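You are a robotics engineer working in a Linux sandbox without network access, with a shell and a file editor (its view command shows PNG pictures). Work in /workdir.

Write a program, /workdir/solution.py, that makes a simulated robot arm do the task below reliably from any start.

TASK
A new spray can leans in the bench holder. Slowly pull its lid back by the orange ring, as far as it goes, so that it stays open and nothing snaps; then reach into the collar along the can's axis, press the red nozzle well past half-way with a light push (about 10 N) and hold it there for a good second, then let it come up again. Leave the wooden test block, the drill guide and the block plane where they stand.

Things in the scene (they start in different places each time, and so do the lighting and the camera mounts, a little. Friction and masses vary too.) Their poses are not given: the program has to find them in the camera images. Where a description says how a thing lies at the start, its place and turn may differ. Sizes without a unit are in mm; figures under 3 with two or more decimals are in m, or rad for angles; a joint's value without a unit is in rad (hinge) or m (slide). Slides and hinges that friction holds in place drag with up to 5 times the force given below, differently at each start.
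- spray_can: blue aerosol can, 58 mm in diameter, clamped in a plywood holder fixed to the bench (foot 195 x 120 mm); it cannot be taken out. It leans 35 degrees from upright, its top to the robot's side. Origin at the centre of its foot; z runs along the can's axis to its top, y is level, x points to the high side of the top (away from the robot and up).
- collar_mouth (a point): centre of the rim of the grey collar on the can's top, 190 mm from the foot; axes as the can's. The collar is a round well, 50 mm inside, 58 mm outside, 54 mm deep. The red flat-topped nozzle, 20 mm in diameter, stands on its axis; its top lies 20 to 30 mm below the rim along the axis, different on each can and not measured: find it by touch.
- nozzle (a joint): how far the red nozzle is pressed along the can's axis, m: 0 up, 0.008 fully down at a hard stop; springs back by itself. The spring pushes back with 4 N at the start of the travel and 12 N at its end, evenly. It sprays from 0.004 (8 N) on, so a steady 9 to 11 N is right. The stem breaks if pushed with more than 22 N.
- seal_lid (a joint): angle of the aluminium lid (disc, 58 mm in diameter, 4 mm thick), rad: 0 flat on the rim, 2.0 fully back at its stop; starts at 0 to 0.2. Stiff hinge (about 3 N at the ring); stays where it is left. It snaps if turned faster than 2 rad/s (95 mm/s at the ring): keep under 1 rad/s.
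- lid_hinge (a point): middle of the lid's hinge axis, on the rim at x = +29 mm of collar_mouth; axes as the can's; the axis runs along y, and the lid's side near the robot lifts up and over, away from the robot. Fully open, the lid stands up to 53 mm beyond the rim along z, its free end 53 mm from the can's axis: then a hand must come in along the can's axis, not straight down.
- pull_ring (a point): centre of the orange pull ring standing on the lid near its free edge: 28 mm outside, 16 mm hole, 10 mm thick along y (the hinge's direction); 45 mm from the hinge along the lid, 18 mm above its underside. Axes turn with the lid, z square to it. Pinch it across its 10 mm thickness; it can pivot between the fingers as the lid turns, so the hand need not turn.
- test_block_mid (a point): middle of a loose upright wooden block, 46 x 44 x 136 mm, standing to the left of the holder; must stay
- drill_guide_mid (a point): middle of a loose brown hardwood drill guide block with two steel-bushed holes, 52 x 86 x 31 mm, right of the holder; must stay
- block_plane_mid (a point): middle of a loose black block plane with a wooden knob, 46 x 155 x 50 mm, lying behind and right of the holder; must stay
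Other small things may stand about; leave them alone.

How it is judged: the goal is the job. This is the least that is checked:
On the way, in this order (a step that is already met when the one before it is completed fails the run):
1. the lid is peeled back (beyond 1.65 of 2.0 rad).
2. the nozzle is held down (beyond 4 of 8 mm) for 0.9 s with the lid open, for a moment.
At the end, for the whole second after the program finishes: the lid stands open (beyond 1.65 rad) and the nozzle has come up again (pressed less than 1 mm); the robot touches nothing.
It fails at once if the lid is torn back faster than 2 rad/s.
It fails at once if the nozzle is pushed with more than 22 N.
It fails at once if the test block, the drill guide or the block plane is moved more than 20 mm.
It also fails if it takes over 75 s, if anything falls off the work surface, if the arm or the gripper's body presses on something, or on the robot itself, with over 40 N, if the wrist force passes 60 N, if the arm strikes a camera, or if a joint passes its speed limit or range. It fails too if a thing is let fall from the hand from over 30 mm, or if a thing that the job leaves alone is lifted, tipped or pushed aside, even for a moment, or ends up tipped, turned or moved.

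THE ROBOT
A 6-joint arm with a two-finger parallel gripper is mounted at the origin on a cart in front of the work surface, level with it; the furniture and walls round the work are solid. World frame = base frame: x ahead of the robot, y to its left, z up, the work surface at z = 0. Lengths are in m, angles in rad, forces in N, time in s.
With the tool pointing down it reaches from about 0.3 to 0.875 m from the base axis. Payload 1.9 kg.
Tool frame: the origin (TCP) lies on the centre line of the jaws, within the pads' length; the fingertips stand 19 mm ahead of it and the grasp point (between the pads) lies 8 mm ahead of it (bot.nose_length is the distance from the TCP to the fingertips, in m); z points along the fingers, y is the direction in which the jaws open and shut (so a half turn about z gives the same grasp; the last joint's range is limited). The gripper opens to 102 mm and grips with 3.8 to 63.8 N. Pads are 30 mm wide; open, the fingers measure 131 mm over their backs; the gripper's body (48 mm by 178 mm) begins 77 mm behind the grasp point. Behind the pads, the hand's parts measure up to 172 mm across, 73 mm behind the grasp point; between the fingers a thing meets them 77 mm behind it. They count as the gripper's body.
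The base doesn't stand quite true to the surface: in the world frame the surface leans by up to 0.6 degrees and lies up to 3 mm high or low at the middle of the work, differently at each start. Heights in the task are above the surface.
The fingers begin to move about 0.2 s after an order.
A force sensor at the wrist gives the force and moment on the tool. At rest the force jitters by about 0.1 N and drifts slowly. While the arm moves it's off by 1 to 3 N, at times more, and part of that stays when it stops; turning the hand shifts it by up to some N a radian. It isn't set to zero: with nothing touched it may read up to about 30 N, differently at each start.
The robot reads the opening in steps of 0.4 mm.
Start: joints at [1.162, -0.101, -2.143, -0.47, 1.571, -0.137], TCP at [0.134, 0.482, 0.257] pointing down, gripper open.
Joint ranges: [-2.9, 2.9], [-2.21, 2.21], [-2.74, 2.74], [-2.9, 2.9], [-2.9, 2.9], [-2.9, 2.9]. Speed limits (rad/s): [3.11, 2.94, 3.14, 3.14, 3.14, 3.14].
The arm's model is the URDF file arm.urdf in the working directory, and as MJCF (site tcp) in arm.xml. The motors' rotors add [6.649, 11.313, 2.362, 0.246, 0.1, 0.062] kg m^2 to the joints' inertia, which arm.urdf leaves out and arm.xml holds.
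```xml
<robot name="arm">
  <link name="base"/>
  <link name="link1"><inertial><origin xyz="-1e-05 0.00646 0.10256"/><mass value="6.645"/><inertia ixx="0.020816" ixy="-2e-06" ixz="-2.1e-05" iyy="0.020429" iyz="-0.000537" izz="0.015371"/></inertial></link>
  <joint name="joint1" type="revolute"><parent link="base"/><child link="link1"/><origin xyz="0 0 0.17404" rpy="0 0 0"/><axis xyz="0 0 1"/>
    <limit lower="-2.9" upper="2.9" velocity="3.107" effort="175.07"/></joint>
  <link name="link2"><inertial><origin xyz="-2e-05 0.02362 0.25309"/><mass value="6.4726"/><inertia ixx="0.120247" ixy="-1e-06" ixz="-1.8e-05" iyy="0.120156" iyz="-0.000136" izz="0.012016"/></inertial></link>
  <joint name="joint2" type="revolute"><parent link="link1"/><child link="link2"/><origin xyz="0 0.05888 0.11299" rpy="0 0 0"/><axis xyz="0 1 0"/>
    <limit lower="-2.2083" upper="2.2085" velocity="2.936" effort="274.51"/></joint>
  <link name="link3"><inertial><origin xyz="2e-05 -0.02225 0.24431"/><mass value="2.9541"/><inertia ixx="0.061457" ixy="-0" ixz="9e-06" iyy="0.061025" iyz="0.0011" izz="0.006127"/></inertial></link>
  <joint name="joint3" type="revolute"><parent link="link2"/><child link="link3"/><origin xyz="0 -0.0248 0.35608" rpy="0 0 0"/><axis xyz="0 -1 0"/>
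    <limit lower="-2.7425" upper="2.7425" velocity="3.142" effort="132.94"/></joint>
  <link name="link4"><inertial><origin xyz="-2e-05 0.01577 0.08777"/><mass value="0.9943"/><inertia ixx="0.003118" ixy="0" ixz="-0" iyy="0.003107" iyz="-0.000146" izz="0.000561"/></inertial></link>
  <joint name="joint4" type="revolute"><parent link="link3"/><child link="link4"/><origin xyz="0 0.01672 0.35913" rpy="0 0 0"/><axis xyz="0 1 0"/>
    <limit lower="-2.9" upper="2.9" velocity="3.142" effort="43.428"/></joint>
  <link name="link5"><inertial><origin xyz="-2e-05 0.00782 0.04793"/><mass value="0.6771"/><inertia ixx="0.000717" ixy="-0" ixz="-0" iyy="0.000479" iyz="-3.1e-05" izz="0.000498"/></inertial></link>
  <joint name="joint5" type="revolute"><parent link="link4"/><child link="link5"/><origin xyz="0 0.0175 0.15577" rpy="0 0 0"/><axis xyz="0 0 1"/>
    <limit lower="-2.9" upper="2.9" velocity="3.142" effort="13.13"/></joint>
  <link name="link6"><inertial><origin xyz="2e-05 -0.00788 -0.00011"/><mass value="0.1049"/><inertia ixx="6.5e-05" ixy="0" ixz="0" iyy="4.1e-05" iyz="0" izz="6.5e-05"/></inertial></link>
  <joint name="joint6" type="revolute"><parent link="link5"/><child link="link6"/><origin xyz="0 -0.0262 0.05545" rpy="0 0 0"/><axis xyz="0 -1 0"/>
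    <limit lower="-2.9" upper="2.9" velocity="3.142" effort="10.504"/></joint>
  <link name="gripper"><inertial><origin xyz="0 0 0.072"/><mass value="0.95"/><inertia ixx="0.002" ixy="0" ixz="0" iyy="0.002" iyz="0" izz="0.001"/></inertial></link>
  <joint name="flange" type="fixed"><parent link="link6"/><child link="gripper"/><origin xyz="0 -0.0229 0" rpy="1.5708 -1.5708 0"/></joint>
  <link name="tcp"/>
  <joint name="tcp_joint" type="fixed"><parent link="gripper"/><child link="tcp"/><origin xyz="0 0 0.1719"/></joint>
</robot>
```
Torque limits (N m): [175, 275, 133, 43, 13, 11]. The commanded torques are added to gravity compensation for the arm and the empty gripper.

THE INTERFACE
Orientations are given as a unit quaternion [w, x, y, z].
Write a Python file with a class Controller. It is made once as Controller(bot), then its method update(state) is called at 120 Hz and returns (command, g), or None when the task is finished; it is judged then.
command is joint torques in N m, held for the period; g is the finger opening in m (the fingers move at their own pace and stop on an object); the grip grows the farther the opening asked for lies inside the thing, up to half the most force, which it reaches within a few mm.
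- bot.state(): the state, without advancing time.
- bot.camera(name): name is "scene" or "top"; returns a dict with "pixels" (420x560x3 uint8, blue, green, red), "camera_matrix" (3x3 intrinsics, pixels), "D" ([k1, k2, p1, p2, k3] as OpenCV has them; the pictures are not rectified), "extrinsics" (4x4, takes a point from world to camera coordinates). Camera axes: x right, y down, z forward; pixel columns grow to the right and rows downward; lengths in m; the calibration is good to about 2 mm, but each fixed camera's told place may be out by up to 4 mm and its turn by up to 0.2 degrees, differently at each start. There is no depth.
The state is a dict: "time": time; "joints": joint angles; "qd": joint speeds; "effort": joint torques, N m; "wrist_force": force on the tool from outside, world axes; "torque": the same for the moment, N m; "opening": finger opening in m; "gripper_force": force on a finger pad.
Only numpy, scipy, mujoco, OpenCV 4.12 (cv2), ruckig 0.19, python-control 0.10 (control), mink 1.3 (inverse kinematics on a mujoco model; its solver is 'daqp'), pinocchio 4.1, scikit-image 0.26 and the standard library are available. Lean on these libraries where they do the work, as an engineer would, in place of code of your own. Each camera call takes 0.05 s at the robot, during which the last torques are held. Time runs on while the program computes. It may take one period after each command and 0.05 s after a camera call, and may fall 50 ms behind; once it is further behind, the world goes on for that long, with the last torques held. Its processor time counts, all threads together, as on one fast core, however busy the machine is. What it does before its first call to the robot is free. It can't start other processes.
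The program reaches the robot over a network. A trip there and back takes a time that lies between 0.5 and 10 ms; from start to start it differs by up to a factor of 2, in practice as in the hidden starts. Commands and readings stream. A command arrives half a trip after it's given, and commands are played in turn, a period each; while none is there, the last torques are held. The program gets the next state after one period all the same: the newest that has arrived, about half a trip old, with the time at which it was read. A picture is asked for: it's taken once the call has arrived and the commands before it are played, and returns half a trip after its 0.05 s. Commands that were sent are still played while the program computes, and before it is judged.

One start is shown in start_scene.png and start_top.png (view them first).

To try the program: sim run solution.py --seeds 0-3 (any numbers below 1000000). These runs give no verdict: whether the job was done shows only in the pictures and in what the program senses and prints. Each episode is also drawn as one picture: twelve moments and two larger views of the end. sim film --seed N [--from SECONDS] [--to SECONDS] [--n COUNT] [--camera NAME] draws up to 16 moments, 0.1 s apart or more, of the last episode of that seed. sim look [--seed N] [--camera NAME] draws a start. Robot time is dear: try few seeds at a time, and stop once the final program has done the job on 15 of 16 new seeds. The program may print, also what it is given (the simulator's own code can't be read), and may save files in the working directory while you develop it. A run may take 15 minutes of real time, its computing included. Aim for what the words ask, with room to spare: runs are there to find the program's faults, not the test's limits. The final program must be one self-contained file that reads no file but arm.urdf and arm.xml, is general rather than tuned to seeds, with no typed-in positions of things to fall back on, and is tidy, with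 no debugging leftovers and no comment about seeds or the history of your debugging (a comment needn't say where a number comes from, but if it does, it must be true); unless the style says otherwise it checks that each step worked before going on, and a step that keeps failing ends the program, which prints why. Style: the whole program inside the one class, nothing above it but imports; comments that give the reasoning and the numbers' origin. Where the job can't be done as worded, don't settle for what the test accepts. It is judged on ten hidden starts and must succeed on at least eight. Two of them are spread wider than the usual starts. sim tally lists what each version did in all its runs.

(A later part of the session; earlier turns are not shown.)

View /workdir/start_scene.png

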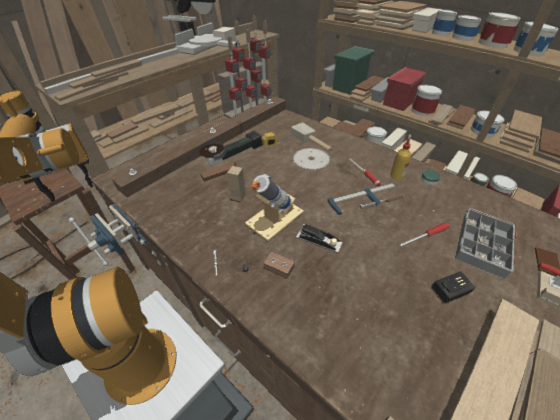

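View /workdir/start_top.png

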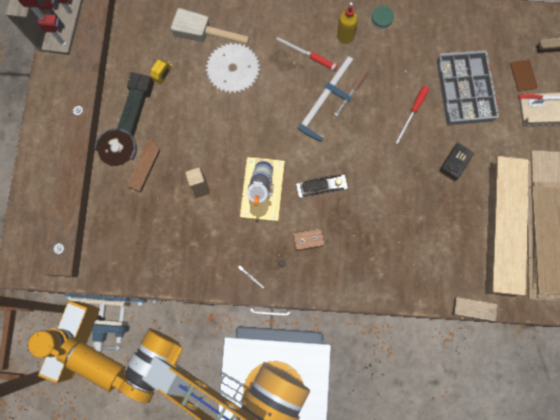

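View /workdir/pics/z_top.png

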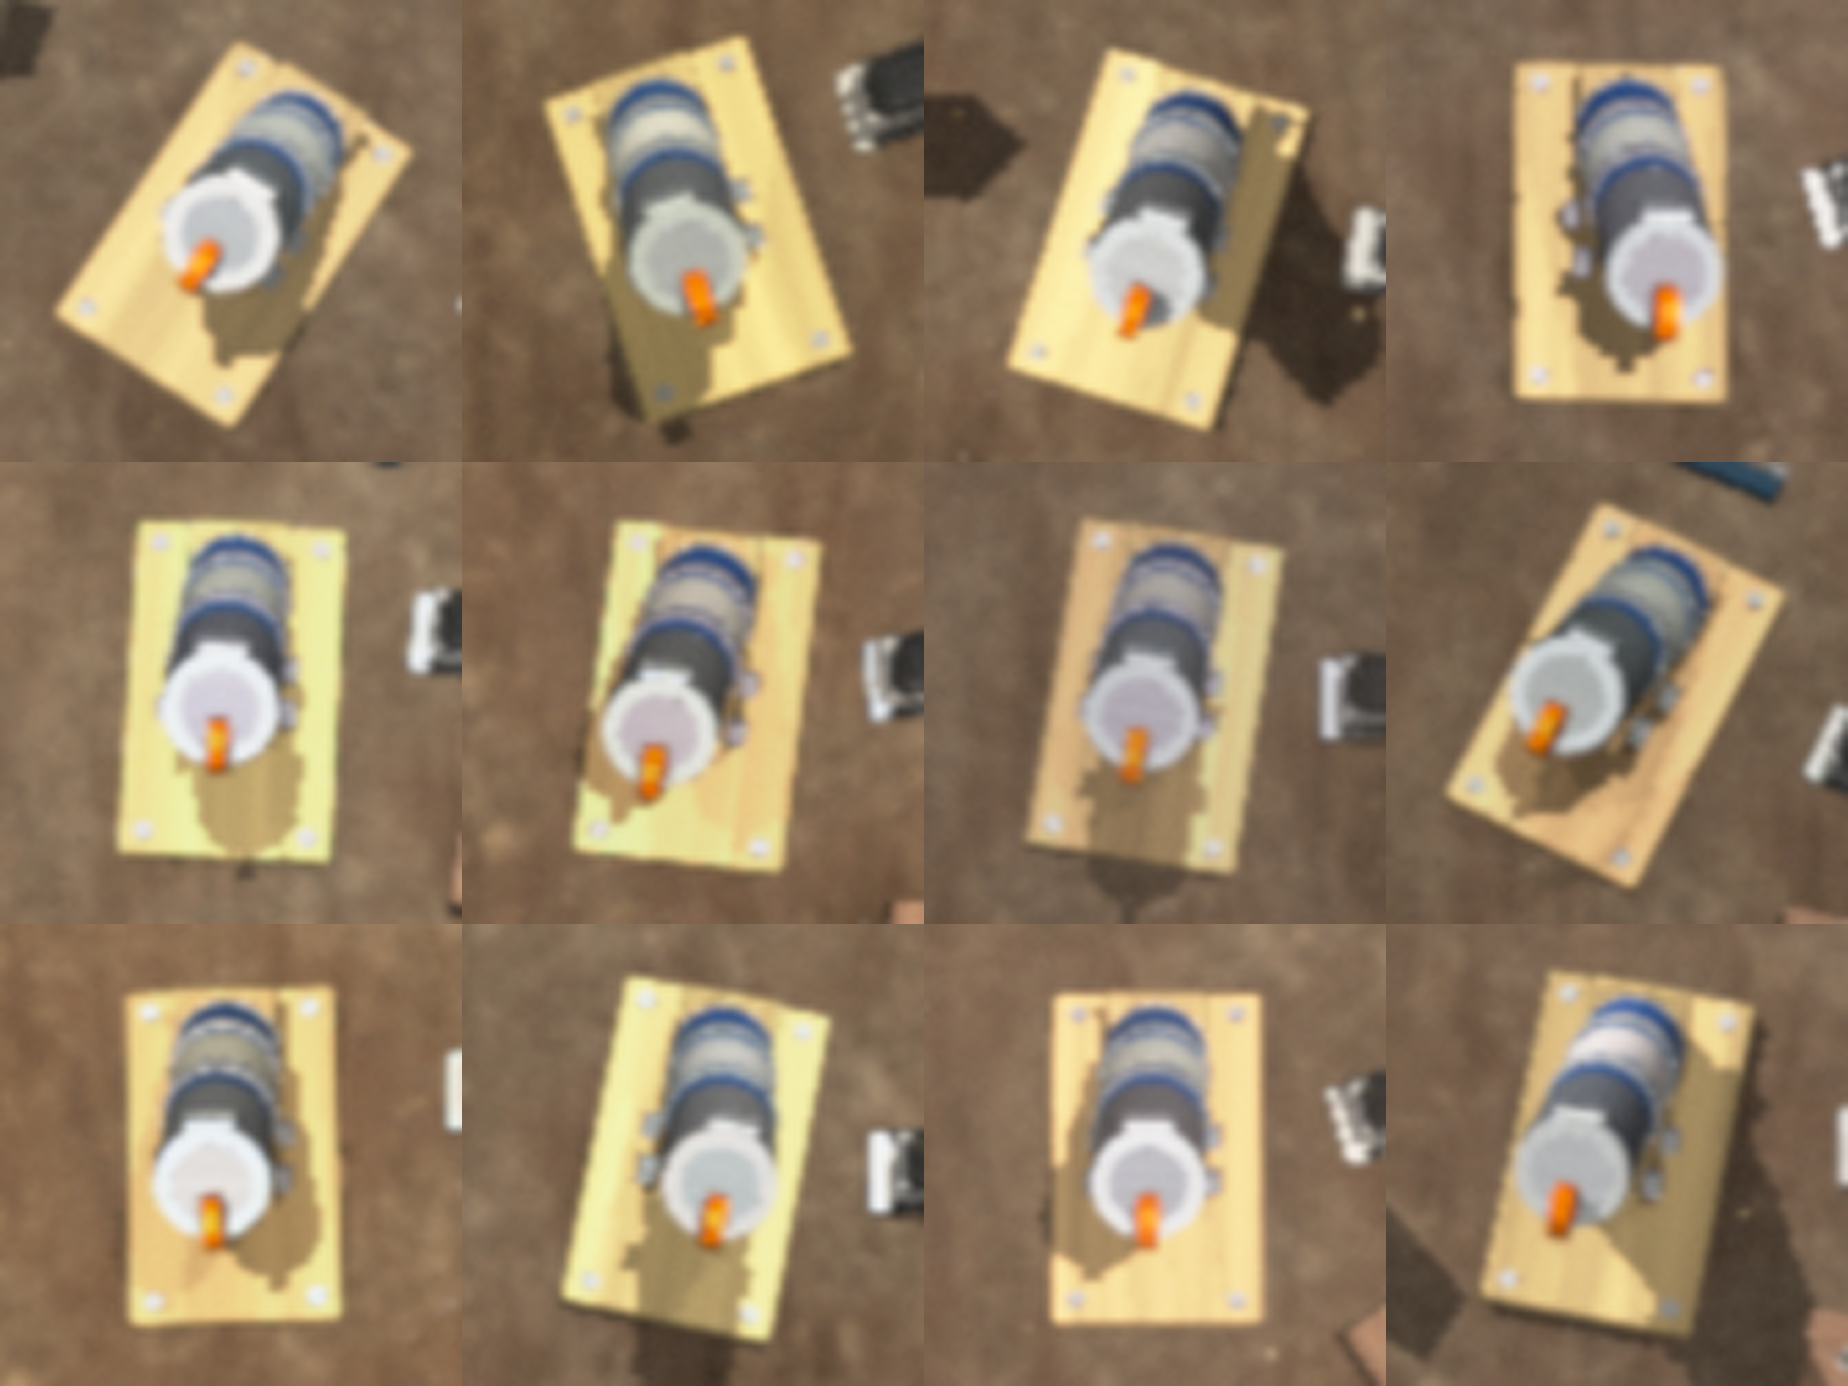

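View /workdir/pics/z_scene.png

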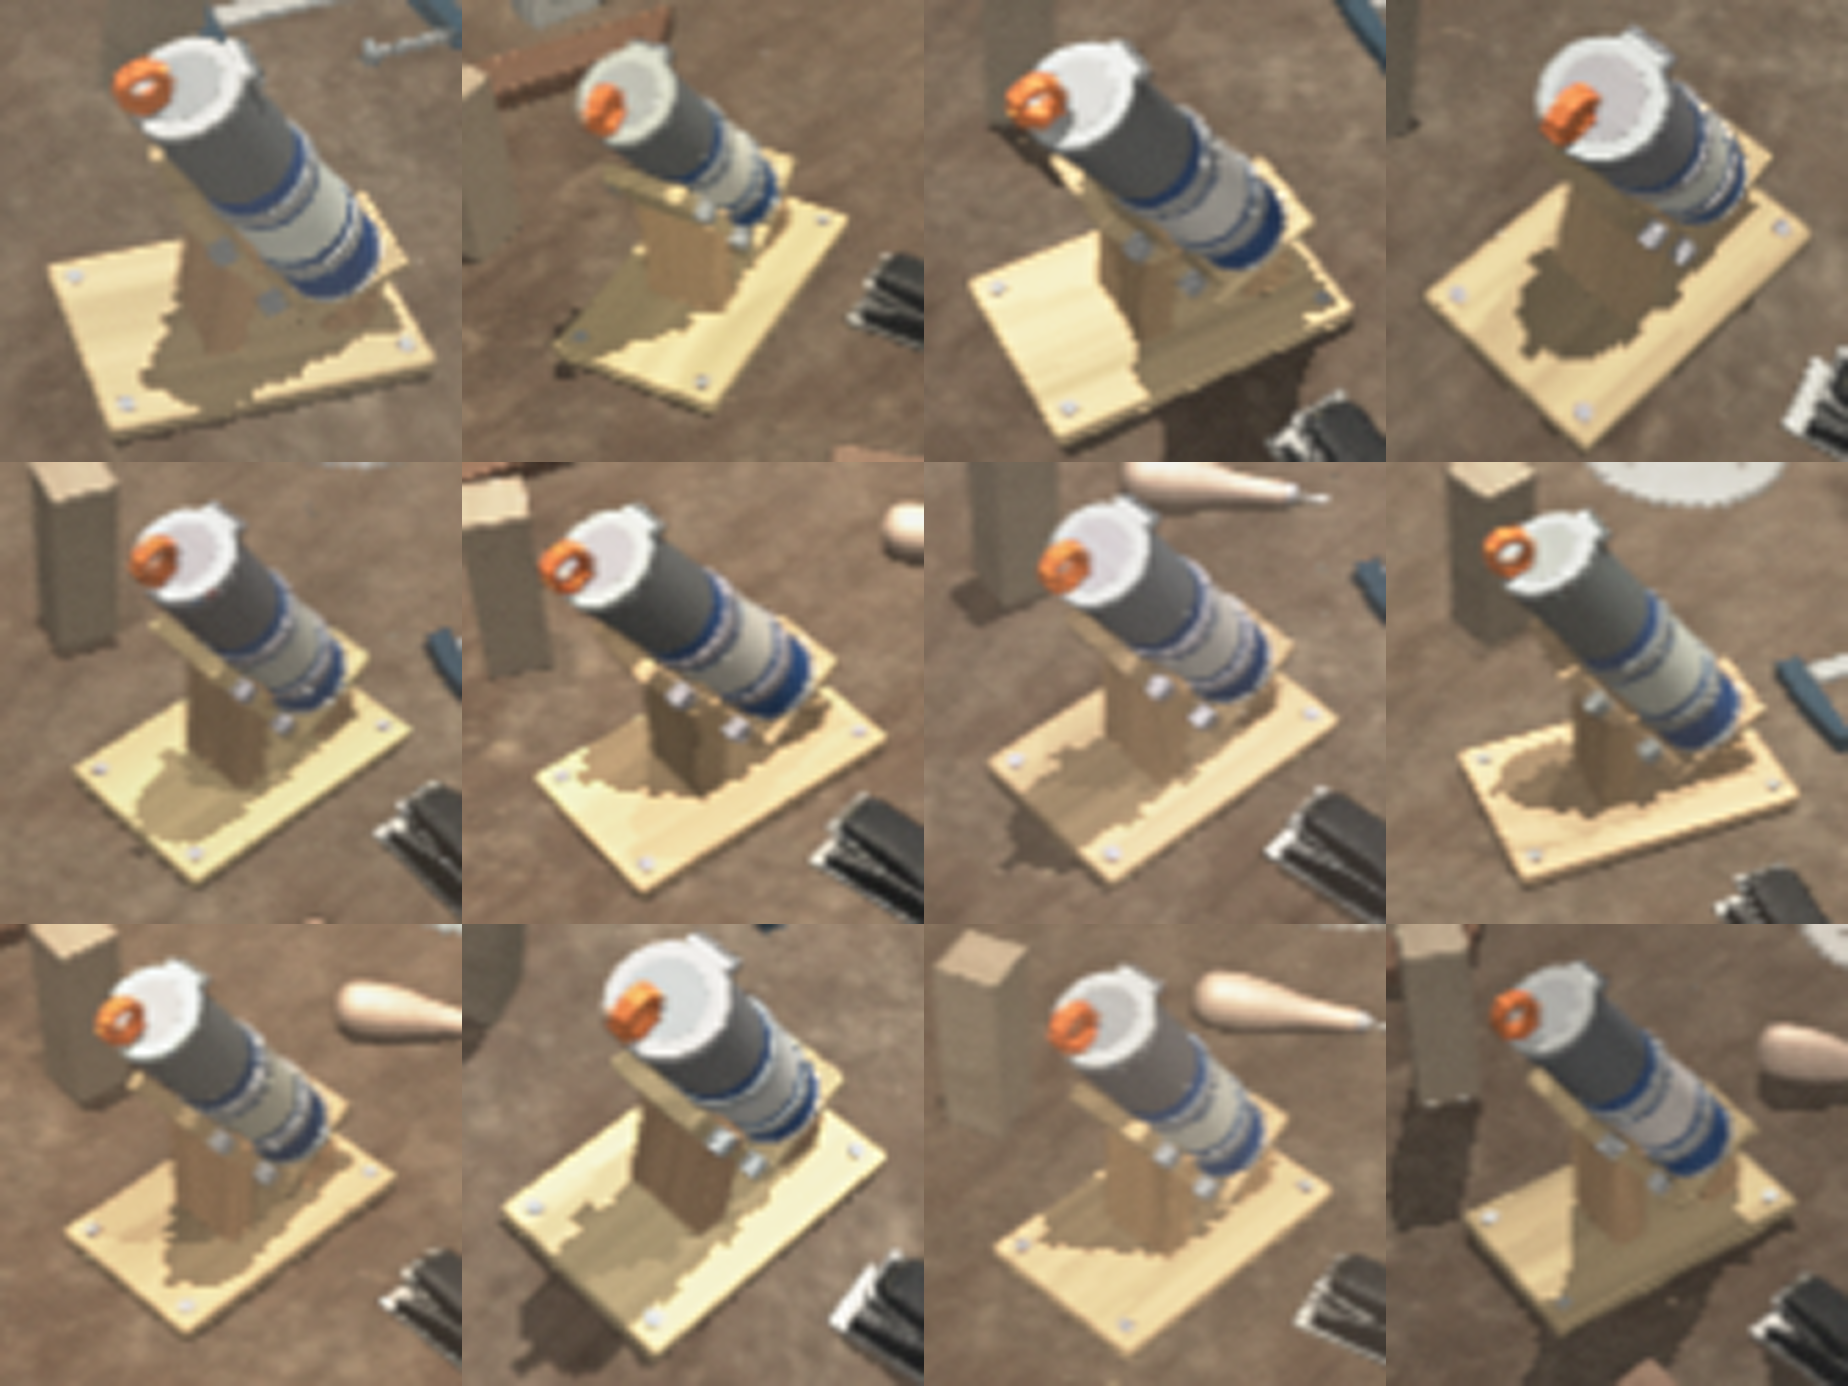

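```bash
cd /workdir; cat > p.py <<'E'
import pickle,numpy as np,cv2,time
from scipy import ndimage,optimize
np.set_printoptions(precision=4,suppress=True,linewidth=160)
def project(c,P):
    E=np.array(c['extrinsics'])
    return cv2.projectPoints(np.asarray(P,float).reshape(-1,3),cv2.Rodrigues(E[:3,:3])[0],E[:3,3],np.array(c['camera_matrix']),np.array(c['D']))[0][:,0]
def ray(c,uv):
    T=np.linalg.inv(c['extrinsics'])
    xy=cv2.undistortPoints(np.array([[uv]],float),np.array(c['camera_matrix']),np.array(c['D']))[0,0]
    d=T[:3,:3]@np.r_[xy,1];return T[:3,3],d/np.linalg.norm(d)
def blobs(c):
    im=c['pixels'];h,s,v=cv2.split(cv2.cvtColor(im,cv2.COLOR_BGR2HSV))
    rg=im[...,2].astype(float)-im[...,1]
    m=(h>=6)&(h<=16)&(s>140)&(rg>70)
    L,n=ndimage.label(ndimage.binary_dilation(m,iterations=2))
    w=np.clip((rg-40)/40,0,1);out=[]
    for k,sl in enumerate(ndimage.find_objects(L),1):
        mm=L[sl]==k;a=(m[sl]&mm).sum()
        if 8<=a<=250:
            r,cc=ndimage.center_of_mass(w[sl]*mm);out.append(((cc+sl[1].start,r+sl[0].start),a,np.median(h[sl][m[sl]&mm]),rg[sl].max()))
    return out
def ring(d):
    out=[]
    for a in blobs(d['top']):
        for b in blobs(d['scene']):
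            o1,d1=ray(d['top'],a[0]);o2,d2=ray(d['scene'],b[0])
            t=np.linalg.lstsq(np.c_[d1,-d2],o2-o1,rcond=None)[0];p1=o1+t[0]*d1;p2=o2+t[1]*d2
            g=np.linalg.norm(p1-p2)
            if g<.02: out.append((g,.35*p1+.65*p2,a[1:],b[1:]))
    return out
def yel(c):
    l=np.log(c['pixels'].astype(np.float32)+5);return cv2.GaussianBlur(np.clip(2*l[...,1]-l[...,0]-l[...,2],0,.25),(0,0),.7)
u=np.linspace(-1,1,25)*.9;v=np.linspace(-1,1,15)*.9
pts=np.vstack([np.c_[u*.0975,0*u+s*.06] for s in(1,-1)]+[np.c_[0*v+s*.0975,v*.06] for s in(1,-1)])
nr=np.vstack([np.c_[0*u,0*u+s] for s in(1,-1)]+[np.c_[0*v+s,0*v] for s in(1,-1)])
def score(p,c,Y,z=.012):
    R=np.array([[np.cos(p[2]),-np.sin(p[2])],[np.sin(p[2]),np.cos(p[2])]])
    P=np.vstack([pts-.003*nr,pts+.003*nr])@R.T+p[:2]
    uv=project(c,np.c_[P,np.full(len(P),z)]);s=ndimage.map_coordinates(Y,uv.T[::-1],order=1).reshape(2,-1)
    return -(s[0]-s[1]).mean()
if __name__=='__main__':
  ims=[]
  for i in range(12):
    d=pickle.load(open(f'data/s{i}.pkl','rb'));t=time.time()
    rs=ring(d);print(i,[(round(r[0]*1e3,1),r[1],np.array(r[2]),np.array(r[3])) for r in rs])
    r=[r for r in rs if .15<r[1][2]<.26 and r[1][0]>.25][0][1]
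    for n in('top','scene'):
      c=d[n];Y=yel(c)
      st=min(([r[0]+k*np.cos(a),r[1]+k*np.sin(a),a] for a in np.arange(-1.2,1.2,.05) for k in(.05,.06,.07,.08)),key=lambda p:score(np.array(p),c,Y))
      o=optimize.minimize(score,st,args=(c,Y),method='Nelder-Mead',options=dict(initial_simplex=st+np.vstack([[0,0,0],np.diag([.004,.004,.04])]),xatol=1e-4,fatol=1e-5))
      p=o.x;e=r[:2]-p[:2];print('   ',n,p[:2],np.degrees(p[2]).round(2),round(o.fun,3),'ring in foot',1e3*np.array([e@[np.cos(p[2]),np.sin(p[2])],e@[-np.sin(p[2]),np.cos(p[2])]]),'bearing',np.degrees(np.arctan2(p[1],p[0])).round(1),np.hypot(*p[:2]).round(3))
E
python3 p.py
```

```text
0 [(np.float64(3.3), array([ 0.5576, -0.1512,  0.2256]), array([ 25.,  14., 112.]), array([27., 11., 94.]))]
    top [ 0.6289 -0.1979] -33.76 -0.095 ring in foot [-85.2777  -0.8642] bearing -17.5 0.659
    scene [ 0.6252 -0.1953] -33.62 -0.045 ring in foot [-80.718   -0.7014] bearing -17.4 0.655
1 [(np.float64(6.5), array([0.4913, 0.1739, 0.2128]), array([ 33.,  14., 116.]), array([33., 11., 99.]))]
    top [0.5616 0.2003] 18.39 -0.099 ring in foot [-74.9782  -2.9016] bearing 19.6 0.596
    scene [0.5606 0.191 ] 17.14 -0.052 ring in foot [-71.248    4.1425] bearing 18.8 0.592
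2 [(np.float64(7.0), array([ 0.454 , -0.0745,  0.2155]), array([ 25.,  14., 115.]), array([39., 11., 97.]))]
    top [ 0.5339 -0.1023] -19.66 -0.106 ring in foot [-84.5461  -0.7321] bearing -10.8 0.544
    scene [ 0.5252 -0.1035] -21.5 -0.05 ring in foot [-76.9191   0.877 ] bearing -11.2 0.535
3 [(np.float64(3.2), array([ 0.4565, -0.1994,  0.2206]), array([ 29.,  14., 119.]), array([ 40.,  11., 103.]))]
    top [ 0.5419 -0.2041] -1.54 -0.09 ring in foot [-85.4203   2.4822] bearing -20.6 0.579
    scene [ 0.5375 -0.2016] -1.34 -0.056 ring in foot [-80.9924   0.3207] bearing -20.6 0.574
4 [(np.float64(0.1), array([0.5642, 0.0168, 0.2339]), array([ 15.,  13., 114.]), array([15., 12., 93.]))]
    top [0.6465 0.0069] -6.75 -0.1 ring in foot [-82.849    0.1229] bearing 0.6 0.647
    scene [0.6485 0.0083] -7.02 -0.062 ring in foot [-84.7099  -1.8519] bearing 0.7 0.649
5 [(np.float64(0.0), array([0.4603, 0.1141, 0.2196]), array([ 19.,  14., 117.]), array([ 30.,  11., 104.]))]
    top [0.5398 0.1048] -8.68 -0.119 ring in foot [-79.9931  -2.8081] bearing 11.0 0.55
    scene [0.5424 0.1058] -8.26 -0.061 ring in foot [-82.4417  -3.5814] bearing 11.0 0.553
6 [(np.float64(1.8), array([ 0.5319, -0.0089,  0.2206]), array([15., 14., 94.]), array([33., 11., 95.]))]
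    top [ 0.6134 -0.0208] -7.78 -0.077 ring in foot [-82.38     0.7437] bearing -1.9 0.614
    scene [ 0.6147 -0.0165] -8.02 -0.043 ring in foot [-83.0595  -4.1066] bearing -1.5 0.615
7 [(np.float64(3.8), array([0.592 , 0.0359, 0.2275]), array([ 17.,  15., 104.]), array([14., 12., 95.]))]
    top [ 0.6706 -0.0023] -27.75 -0.075 ring in foot [-87.3849  -2.8484] bearing -0.2 0.671
    scene [ 0.6654 -0.0018] -28.1 -0.043 ring in foot [-82.5357  -1.2812] bearing -0.2 0.665
8 [(np.float64(2.9), array([0.5026, 0.0901, 0.2218]), array([ 12.,  15., 107.]), array([24., 12., 89.]))]
    top [0.5843 0.0865] -3.64 -0.111 ring in foot [-81.7624  -1.5783] bearing 8.4 0.591
    scene [0.5892 0.0885] -3.75 -0.052 ring in foot [-86.5591  -4.0616] bearing 8.5 0.596
9 [(np.float64(5.2), array([ 0.5061, -0.1627,  0.2139]), array([ 14. ,  14.5, 108. ]), array([31., 11., 99.]))]
    top [ 0.5867 -0.1774] -8.2 -0.1 ring in foot [-81.8817   3.0645] bearing -16.8 0.613
    scene [ 0.576  -0.1762] -8.91 -0.063 ring in foot [-71.1639   2.5824] bearing -17.0 0.602
10 [(np.float64(0.3), array([0.5254, 0.0365, 0.2232]), array([ 23.,  13., 114.]), array([ 42.,  10., 101.]))]
    top [0.6059 0.0354] -1.29 -0.109 ring in foot [-80.4892  -0.6438] bearing 3.3 0.607
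    scene [0.6088 0.0364] -2.85 -0.042 ring in foot [-83.3073  -3.9961] bearing 3.4 0.61
11 [(np.float64(0.5), array([0.5148, 0.1314, 0.2157]), array([ 30.,  13., 118.]), array([20., 10., 99.]))]
    top [0.5939 0.1163] -10.22 -0.094 ring in foot [-80.5488   0.8124] bearing 11.1 0.605
    scene [0.5909 0.1084] -9.86 -0.037 ring in foot [-78.8942   9.6957] bearing 10.4 0.601
```

```bash
cd /workdir; cat > k.py <<'E'
import mujoco,numpy as np
from scipy.spatial.transform import Rotation as Ro
np.set_printoptions(precision=3,suppress=True,linewidth=160)
m=mujoco.MjModel.from_xml_path('arm.xml');d=mujoco.MjData(m)
def fk(q):
    d.qpos[:]=q;mujoco.mj_forward(m,d);return d.site_xpos[0].copy(),d.site_xmat[0].reshape(3,3).copy()
def ik(p,R,q):
    q=np.array(q,float)
    for i in range(200):
        a,b=fk(q);e=np.r_[p-a,Ro.from_matrix(R@b.T).as_rotvec()]
        J=np.zeros((6,6));mujoco.mj_jacSite(m,d,J[:3],J[3:],0)
        dq=np.linalg.solve(J.T@J+1e-5*np.eye(6),J.T@e);q+=dq*min(1,.2/abs(dq).max())
        if abs(e).max()<1e-6:break
    return q,abs(e).max()
q0=[1.162,-0.101,-2.143,-0.47,1.571,-0.137];print(*fk(q0),d.xpos,sep='\n')
for ring,yaw in (((.454,-.07,.22),-20),((.42,0,.22),0),((.42,0,.22),-35),((.59,.03,.22),-28),((.66,0,.22),0),((.66,0,.22),35)):
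    C=Ro.from_euler('ZY',[yaw,-35],degrees=True).as_matrix();M=np.array(ring)-C@[-.014,0,.022];print(ring,yaw)
    for name,p,phi in(('pre',(-.014,0,.07),0),('pre20',(0,0,.07),20),('grasp',(-.014,0,.03),0),('above',(0,0,.04),0),('high',(0,0,.09),0),('end',(.07,0,.035),70),('end',(.07,0,.035),90)):
        R=C@Ro.from_euler('y',phi,degrees=True).as_matrix()@np.diag([-1,1,-1])
        q,e=ik(M+C@p,R,[0,0,-2,-.5,1.57,0]);print('  ',name,phi,q,round(e,4),'j4',d.xpos[4],'elbow',d.xpos[3])
E
python3 k.py
python3 -c "
import cv2,pickle,numpy as np
d=pickle.load(open('/workdir/data/s3.pkl','rb'));e=cv2.imread('/workdir/start_scene.png')
a=cv2.resize(d['top']['pixels'][290:420,20:360],None,fx=4,fy=4,interpolation=cv2.INTER_CUBIC)
b=cv2.resize(e[80:420,:340],None,fx=4,fy=4,interpolation=cv2.INTER_CUBIC)
cv2.imwrite('/workdir/pics/r.png',np.vstack([a,b]))"
```

View /workdir/pics/r.png

```text
[0.134 0.481 0.257]
[[ 0.268  0.963 -0.001]
 [ 0.963 -0.268 -0.001]
 [-0.001 -0.    -1.   ]]
[[ 0.     0.     0.   ]
 [ 0.     0.     0.174]
 [-0.054  0.023  0.287]
 [-0.046 -0.019  0.641]
 [ 0.066  0.281  0.478]
 [ 0.112  0.431  0.478]
 [ 0.134  0.482  0.452]
 [ 0.134  0.482  0.429]]
(0.454, -0.07, 0.22) -20
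   pre 0 [-0.278 -0.082 -2.768 -1.725  1.53  -3.084] 0.0 j4 [0.138 0.014 0.319] elbow [-0.019  0.041  0.642]
   pre20 20 [-0.293 -0.356 -2.5   -0.834  1.556 -3.088] 0.0 j4 [ 0.185 -0.003  0.426] elbow [-0.109  0.069  0.621]
   grasp 0 [-0.283  0.196 -2.715 -1.951  1.533 -3.088] 0.0 j4 [0.159 0.007 0.287] elbow [0.076 0.013 0.636]
   above 0 [-0.284  0.103 -2.697 -1.839  1.534 -3.089] 0.0 j4 [0.165 0.005 0.303] elbow [0.045 0.022 0.641]
   high 0 [-0.278 -0.239 -2.746 -1.546  1.53  -3.084] 0.0 j4 [0.138 0.014 0.344] elbow [-0.072  0.056  0.633]
   end 70 [-0.316  0.319 -1.375  0.487  1.59  -3.114] 0.0 j4 [ 0.461 -0.097  0.581] elbow [ 0.117 -0.002  0.625]
   end 90 [-0.319  0.649 -0.9    0.981  1.596 -3.124] 0.0 j4 [ 0.561 -0.132  0.579] elbow [ 0.215 -0.035  0.571]
(0.42, 0, 0.22) 0
   pre 0 [-0.26  -0.313 -2.892 -1.603  1.719 -3.356] 0.0 j4 [0.092 0.028 0.322] elbow [-0.097  0.061  0.626]
   pre20 20 [-0.198 -0.54  -2.589 -0.735  1.622 -3.333] 0.0 j4 [0.143 0.023 0.427] elbow [-0.173  0.07   0.592]
   grasp 0 [-0.239  0.103 -2.845 -1.975  1.707 -3.339] 0.0 j4 [0.115 0.024 0.289] elbow [0.044 0.024 0.641]
   above 0 [-0.234 -0.026 -2.824 -1.825  1.704 -3.335] 0.0 j4 [0.121 0.023 0.305] elbow [-0.001  0.035  0.643]
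   high 0 [-0.26  -0.516 -2.858 -1.367  1.719 -3.356] 0.0 j4 [0.092 0.028 0.346] elbow [-0.161  0.078  0.597]
   end 70 [-0.113  0.215 -1.508  0.456  1.506  3.049] 0.0 j4 [0.434 0.002 0.58 ] elbow [0.079 0.025 0.635]
   end 90 [-0.103  0.525 -1.092  0.911  1.486  3.082] 0.0 j4 [ 0.54  -0.005  0.578] elbow [0.181 0.015 0.595]
(0.42, 0, 0.22) -35
   pre 0 [ 0.068 -0.28  -2.791 -1.439  1.202 -2.557] 0.0 j4 [0.11  0.058 0.339] elbow [-0.101  0.027  0.629]
   pre20 20 [-0.073 -0.489 -2.547 -0.713  1.438 -2.619] 0.0 j4 [0.153 0.04  0.433] elbow [-0.164  0.046  0.601]
   grasp 0 [ 0.022  0.034 -2.773 -1.749  1.224 -2.6  ] 0.0 j4 [0.129 0.054 0.304] elbow [0.011 0.034 0.643]
   above 0 [ 0.012 -0.064 -2.753 -1.636  1.23  -2.61 ] 0.0 j4 [0.134 0.052 0.319] elbow [-0.023  0.034  0.642]
   high 0 [ 0.068 -0.423 -2.756 -1.261  1.202 -2.557] 0.0 j4 [0.11  0.058 0.364] elbow [-0.148  0.024  0.612]
   end 70 [-0.303  0.143 -1.602  0.414  1.746 -2.887] 0.0 j4 [ 0.401 -0.072  0.577] elbow [0.059 0.017 0.639]
   end 90 [-0.329  0.43  -1.237  0.845  1.801 -2.977] 0.0 j4 [ 0.495 -0.115  0.576] elbow [ 0.151 -0.016  0.611]
(0.59, 0.03, 0.22) -28
   pre 0 [ 0.075  0.233 -2.331 -1.527  1.259 -2.664] 0.0 j4 [0.274 0.071 0.333] elbow [0.079 0.04  0.634]
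   pre20 20 [-0.007  0.079 -2.117 -0.858  1.451 -2.674] 0.0 j4 [0.32  0.048 0.432] elbow [0.028 0.034 0.642]
   grasp 0 [ 0.049  0.38  -2.285 -1.635  1.273 -2.687] 0.0 j4 [0.294 0.065 0.299] elbow [0.13  0.041 0.618]
   above 0 [ 0.043  0.337 -2.267 -1.576  1.276 -2.693] 0.0 j4 [0.299 0.064 0.315] elbow [0.116 0.039 0.623]
   high 0 [ 0.075  0.156 -2.316 -1.436  1.259 -2.664] 0.0 j4 [0.274 0.071 0.357] elbow [0.053 0.038 0.639]
   end 70 [-0.167  0.667 -0.876  0.614  1.753 -2.875] 0.0 j4 [ 0.58  -0.046  0.577] elbow [ 0.223 -0.003  0.567]
   end 90 [-0.189  1.09  -0.158  1.261  1.816 -2.966] 0.0219 j4 [ 0.656 -0.073  0.566] elbow [ 0.331 -0.028  0.419]
(0.66, 0, 0.22) 0
   pre 0 [-0.135  0.37  -2.185 -1.591  1.648 -3.253] 0.0 j4 [0.331 0.006 0.32 ] elbow [0.132 0.016 0.619]
   pre20 20 [-0.117  0.24  -1.943 -0.872  1.601 -3.254] 0.0 j4 [0.382 0.006 0.426] elbow [0.088 0.024 0.633]
   grasp 0 [-0.13   0.505 -2.117 -1.657  1.645 -3.248] 0.0 j4 [0.354 0.005 0.287] elbow [0.175 0.012 0.599]
   above 0 [-0.128  0.469 -2.097 -1.602  1.644 -3.247] 0.0 j4 [0.36  0.005 0.303] elbow [0.164 0.013 0.605]
   high 0 [-0.135  0.302 -2.175 -1.512  1.648 -3.253] 0.0 j4 [0.331 0.006 0.344] elbow [0.11  0.019 0.627]
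   end 70 [-0.081  1.167  0.017  1.029  1.524  3.075] 0.0192 j4 [ 0.655 -0.002  0.572] elbow [0.314 0.009 0.459]
   end 90 [-0.076  1.178 -0.068  1.282  1.507  3.096] 0.1094 j4 [ 0.67  -0.     0.537] elbow [0.343 0.008 0.39 ]
(0.66, 0, 0.22) 35
   pre 0 [-0.291  0.304 -2.12  -1.263  2.038  2.338] 0.0 j4 [ 0.343 -0.05   0.356] elbow [0.112 0.002 0.627]
   pre20 20 [-0.184  0.243 -1.888 -0.746  1.757  2.364] 0.0 j4 [ 0.393 -0.021  0.442] elbow [0.09  0.018 0.633]
   grasp 0 [-0.258  0.431 -2.079 -1.364  2.024  2.372] 0.0 j4 [ 0.362 -0.043  0.321] elbow [ 0.153 -0.005  0.61 ]
   above 0 [-0.251  0.401 -2.058 -1.316  2.021  2.38 ] 0.0 j4 [ 0.367 -0.041  0.336] elbow [ 0.143 -0.001  0.615]
   high 0 [-0.291  0.246 -2.102 -1.187  2.038  2.338] 0.0 j4 [ 0.343 -0.05   0.381] elbow [0.093 0.008 0.632]
   end 70 [ 0.049  0.921 -0.468  0.717  1.26   2.665] 0.0 j4 [0.633 0.082 0.568] elbow [0.281 0.048 0.503]
   end 90 [0.081 1.268 0.13  1.32  1.144 2.817] 0.0663 j4 [0.661 0.105 0.544] elbow [0.324 0.061 0.427]
```

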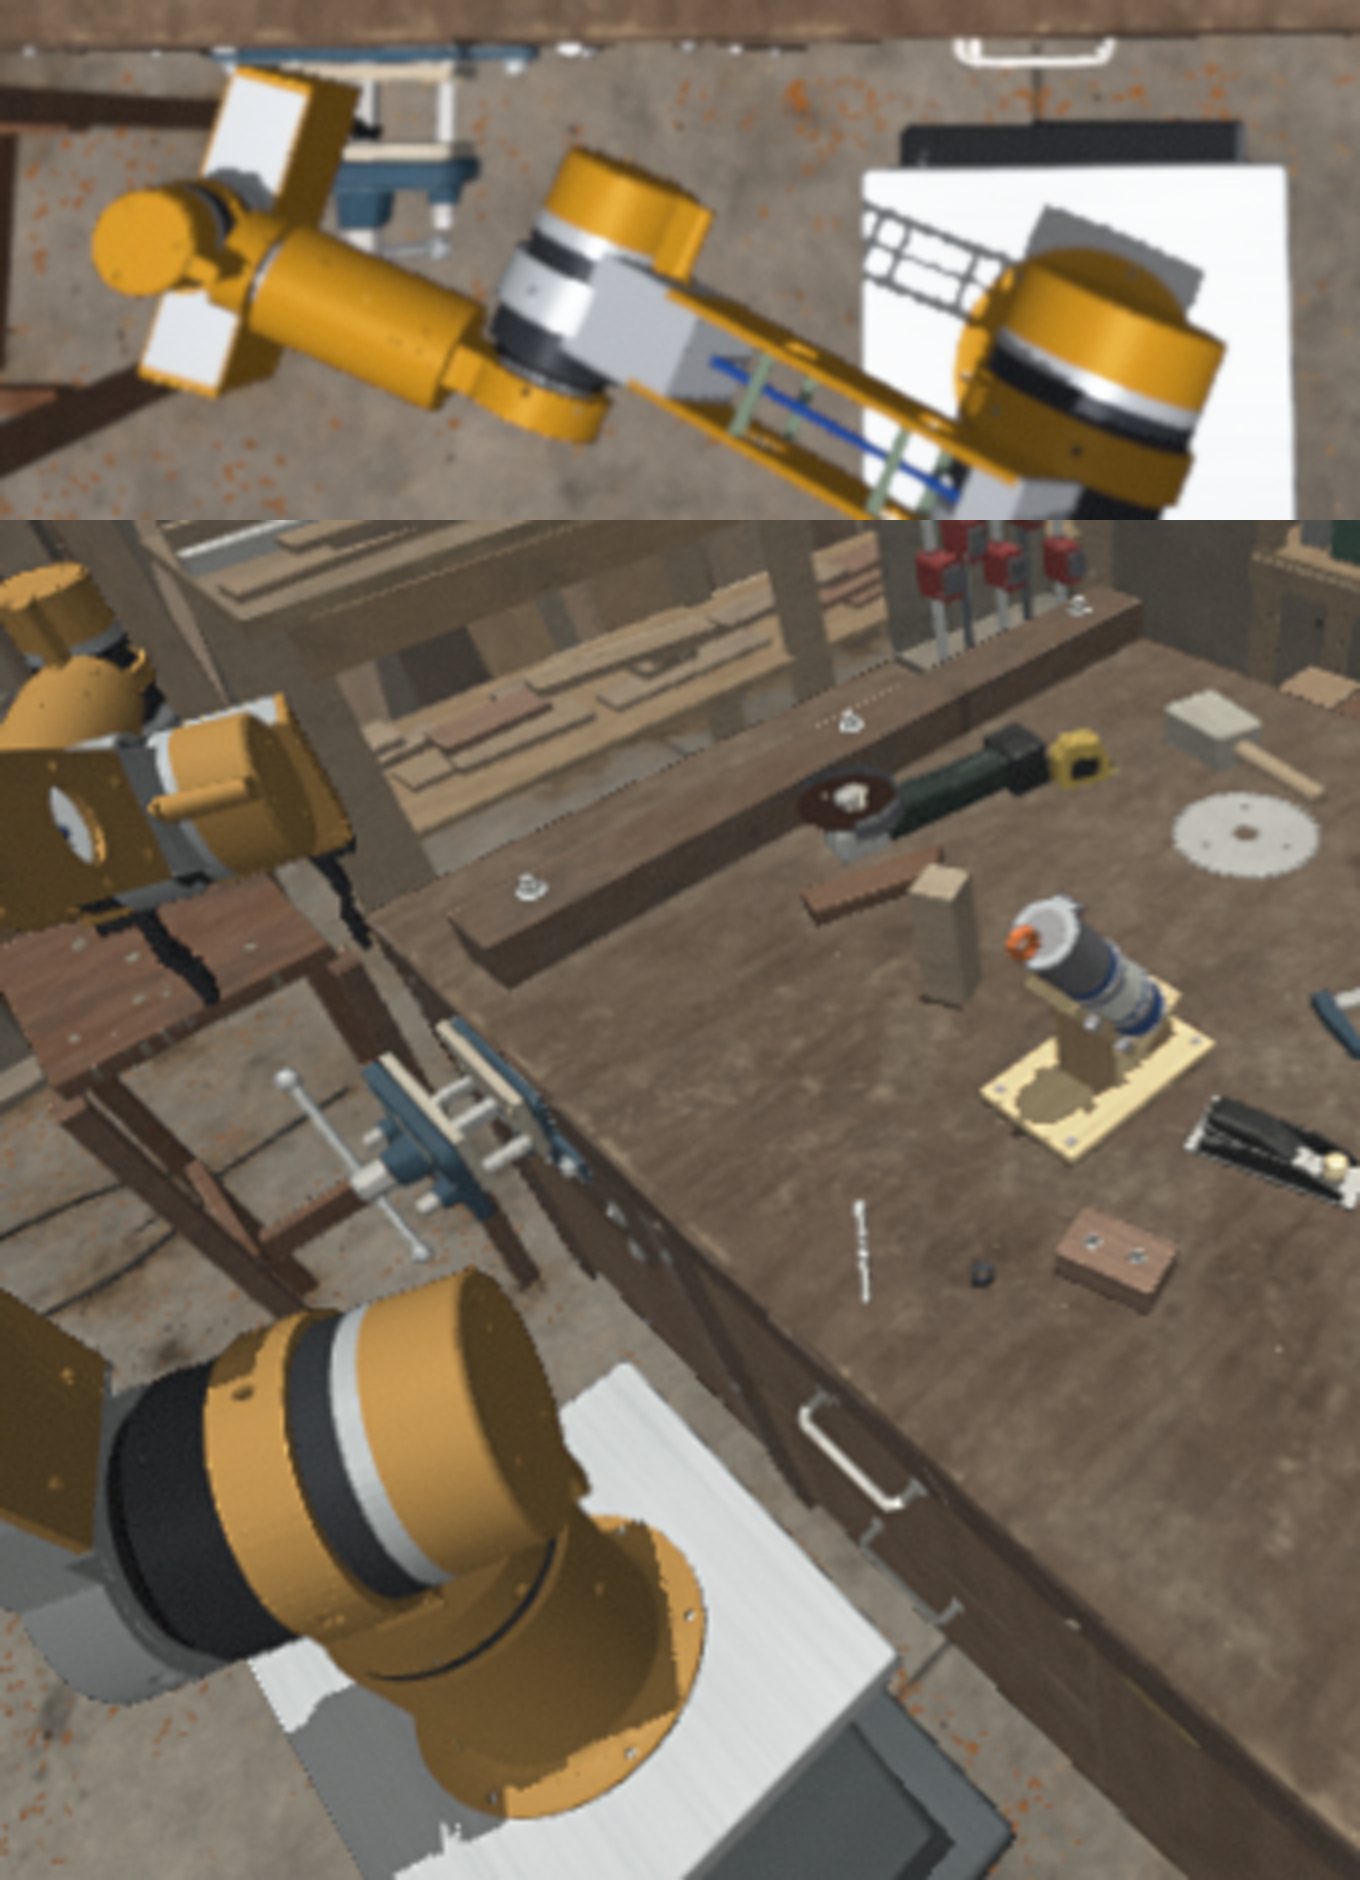

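```bash
cd /workdir; cat > probe.py <<'E'
import numpy as np, mujoco, pickle
from scipy.spatial.transform import Rotation as Ro
class Controller:
    def __init__(s,bot):
        s.bot=bot;s.m=mujoco.MjModel.from_xml_path('arm.xml');s.m.opt.gravity[:]=0;s.d=mujoco.MjData(s.m)
        s.st=bot.state();s.q=np.array(s.st['joints']);s.v=np.zeros(6);s.a=np.zeros(6);s.I=np.zeros(6);s.g=.1;s.log=[];s.gen=s.run();s.pics=[];s.x=np.zeros(6)
    def ik(s,p,R):
        m,d=s.m,s.d;q=s.q.copy()
        for i in range(60):
            d.qpos[:]=q;mujoco.mj_forward(m,d);e=np.r_[p-d.site_xpos[0],Ro.from_matrix(R@d.site_xmat[0].reshape(3,3).T).as_rotvec()]
            J=np.zeros((6,6));mujoco.mj_jacSite(m,d,J[:3],J[3:],0)
            dq=np.linalg.solve(J.T@J+1e-5*np.eye(6),J.T@e);q+=dq*min(1,.2/(1e-9+abs(dq).max()))
            if abs(e).max()<1e-6:break
        return q
    def mv(s,q,T):
        q0=s.q.copy();D=q-q0;n=int(T*120)
        for i in range(1,n+1):
            u=i/n;s.q=q0+D*(10*u**3-15*u**4+6*u**5);s.v=D*(30*u**2-60*u**3+30*u**4)/T;s.a=D*(60*u-180*u**2+120*u**3)/T**2;yield
    def run(s):
        yield from s.mv(np.array([-.5,-.1,-1.9,-.23,1.571,-.137]),2.5)
        R=Ro.from_euler('z',-50,degrees=True).as_matrix()@Ro.from_euler('y',-20,degrees=True).as_matrix()@np.diag([1,-1,-1])
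        p=np.array([.36,-.36,.5])
        q=s.ik(p,R);print(q);yield from s.mv(q,1.5);s.g=0;yield from s.mv(q,1.6)
        for a in(0,.8,1.57):
            q2=q+[0,0,0,0,0,a];yield from s.mv(q2,.8);yield from s.mv(q2,.3)
            s.pics.append((s.bot.camera('scene'),s.st))
        yield from s.mv(s.q+[.03,.03,.03,.05,.05,.05],2);yield from s.mv(s.q,.5);yield from s.mv(s.q-[.03,.03,.03,.05,.05,.05],2);yield from s.mv(s.q,.5)
        s.x[5]=2
        for i in range(3):yield
        s.x[5]=0;yield from s.mv(s.q,.5)
    def update(s,st):
        s.st=st
        try:next(s.gen)
        except StopIteration:
            pickle.dump((s.log,s.pics),open('data/probe.pkl','wb'));return None
        m,d=s.m,s.d;d.qpos[:]=st['joints'];d.qvel[:]=s.v;e=s.q-st['joints'];s.I+=e/120
        d.qacc[:]=s.a+400*e+32*(s.v-st['qd'])+1500*s.I;mujoco.mj_inverse(m,d);tau=d.qfrc_inverse+s.x
        d.qacc[:]=s.a;mujoco.mj_inverse(m,d)
        s.log.append(dict(st,qr=s.q.copy(),vr=s.v.copy(),tau=tau,ff=d.qfrc_inverse.copy()));return tau,s.g
E
sim run probe.py --seeds 0
cat > pl.py <<'E'
import pickle,numpy as np,cv2
log,pics=pickle.load(open('data/probe.pkl','rb'));L={k:np.array([r[k] for r in log]) for k in log[0]}
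cv2.imwrite('pics/f.png',np.hstack([cv2.resize(p[0]['pixels'][20:330,250:520],None,fx=2.5,fy=2.5,interpolation=cv2.INTER_CUBIC) for p in pics]))
i=np.argmax(L['tau'][-80:,5]>1.2)-80;print(np.c_[L['time'],L['tau'][:,5],L['effort'][:,5],L['qd'][:,5]][i-1:i+9]);print(L['time'][:6])
import matplotlib;matplotlib.use('Agg');import matplotlib.pyplot as P
f,a=P.subplots(7,2,figsize=(18,16));t=L['time']
for j in range(6):a[j,0].plot(t,1e3*(L['qr']-L['joints'])[:,j]);a[j,1].plot(t,(L['tau']-L['ff'])[:,j]);a[j,1].plot(t,L['qd'][:,j]*3)
a[6,0].plot(t,L['wrist_force']-L['wrist_force'][0]);a[6,1].plot(t,L['opening']*1e3,t,L['gripper_force'])
for x in a.flat:x.grid()
P.tight_layout();P.savefig('pics/p.png',dpi=90)
E
python3 pl.py
```

```text
seed 0: ran (15.92 s, 0.05 s of it while the program computed)
  peaks (forces smoothed over 0.04 s; joint_speed as a share of its limit): {'wrist_N': 0.9, 'joint_speed': 0.6}
  printed:
    [-0.92829197 -0.3701341  -1.89487682 -0.30251522  1.58980966 -0.05228257]
seed 0 drawn, picture: /workdir/pics/film_13_0.png
1 run
[[ 1.40417000e+01 -1.64372110e-01 -1.66864557e-01  3.36145971e-04]
 [ 1.40500000e+01  1.83623988e+00 -1.49032380e-01  6.91526127e-05]
 [ 1.40583000e+01  1.37460800e+00  1.60399328e+00  2.17602530e-01]
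 [ 1.40667000e+01  9.98882032e-01  1.20779191e+00  3.71565811e-01]
 [ 1.40750000e+01 -1.30444550e+00  8.74678963e-01  4.74868779e-01]
 [ 1.40833000e+01 -9.92228713e-01 -1.12176181e+00  2.76272272e-01]
 [ 1.40917000e+01 -7.30173505e-01 -8.45472474e-01  1.20938059e-01]
 [ 1.41000000e+01 -5.13876164e-01 -6.29664764e-01  2.33778573e-03]
 [ 1.41083000e+01 -4.26196060e-01 -4.65443523e-01 -4.36805842e-02]
 [ 1.41167000e+01 -3.55976494e-01 -3.84128858e-01 -7.66547546e-02]]
[0.     0.0083 0.0167 0.025  0.0333 0.0417]
```

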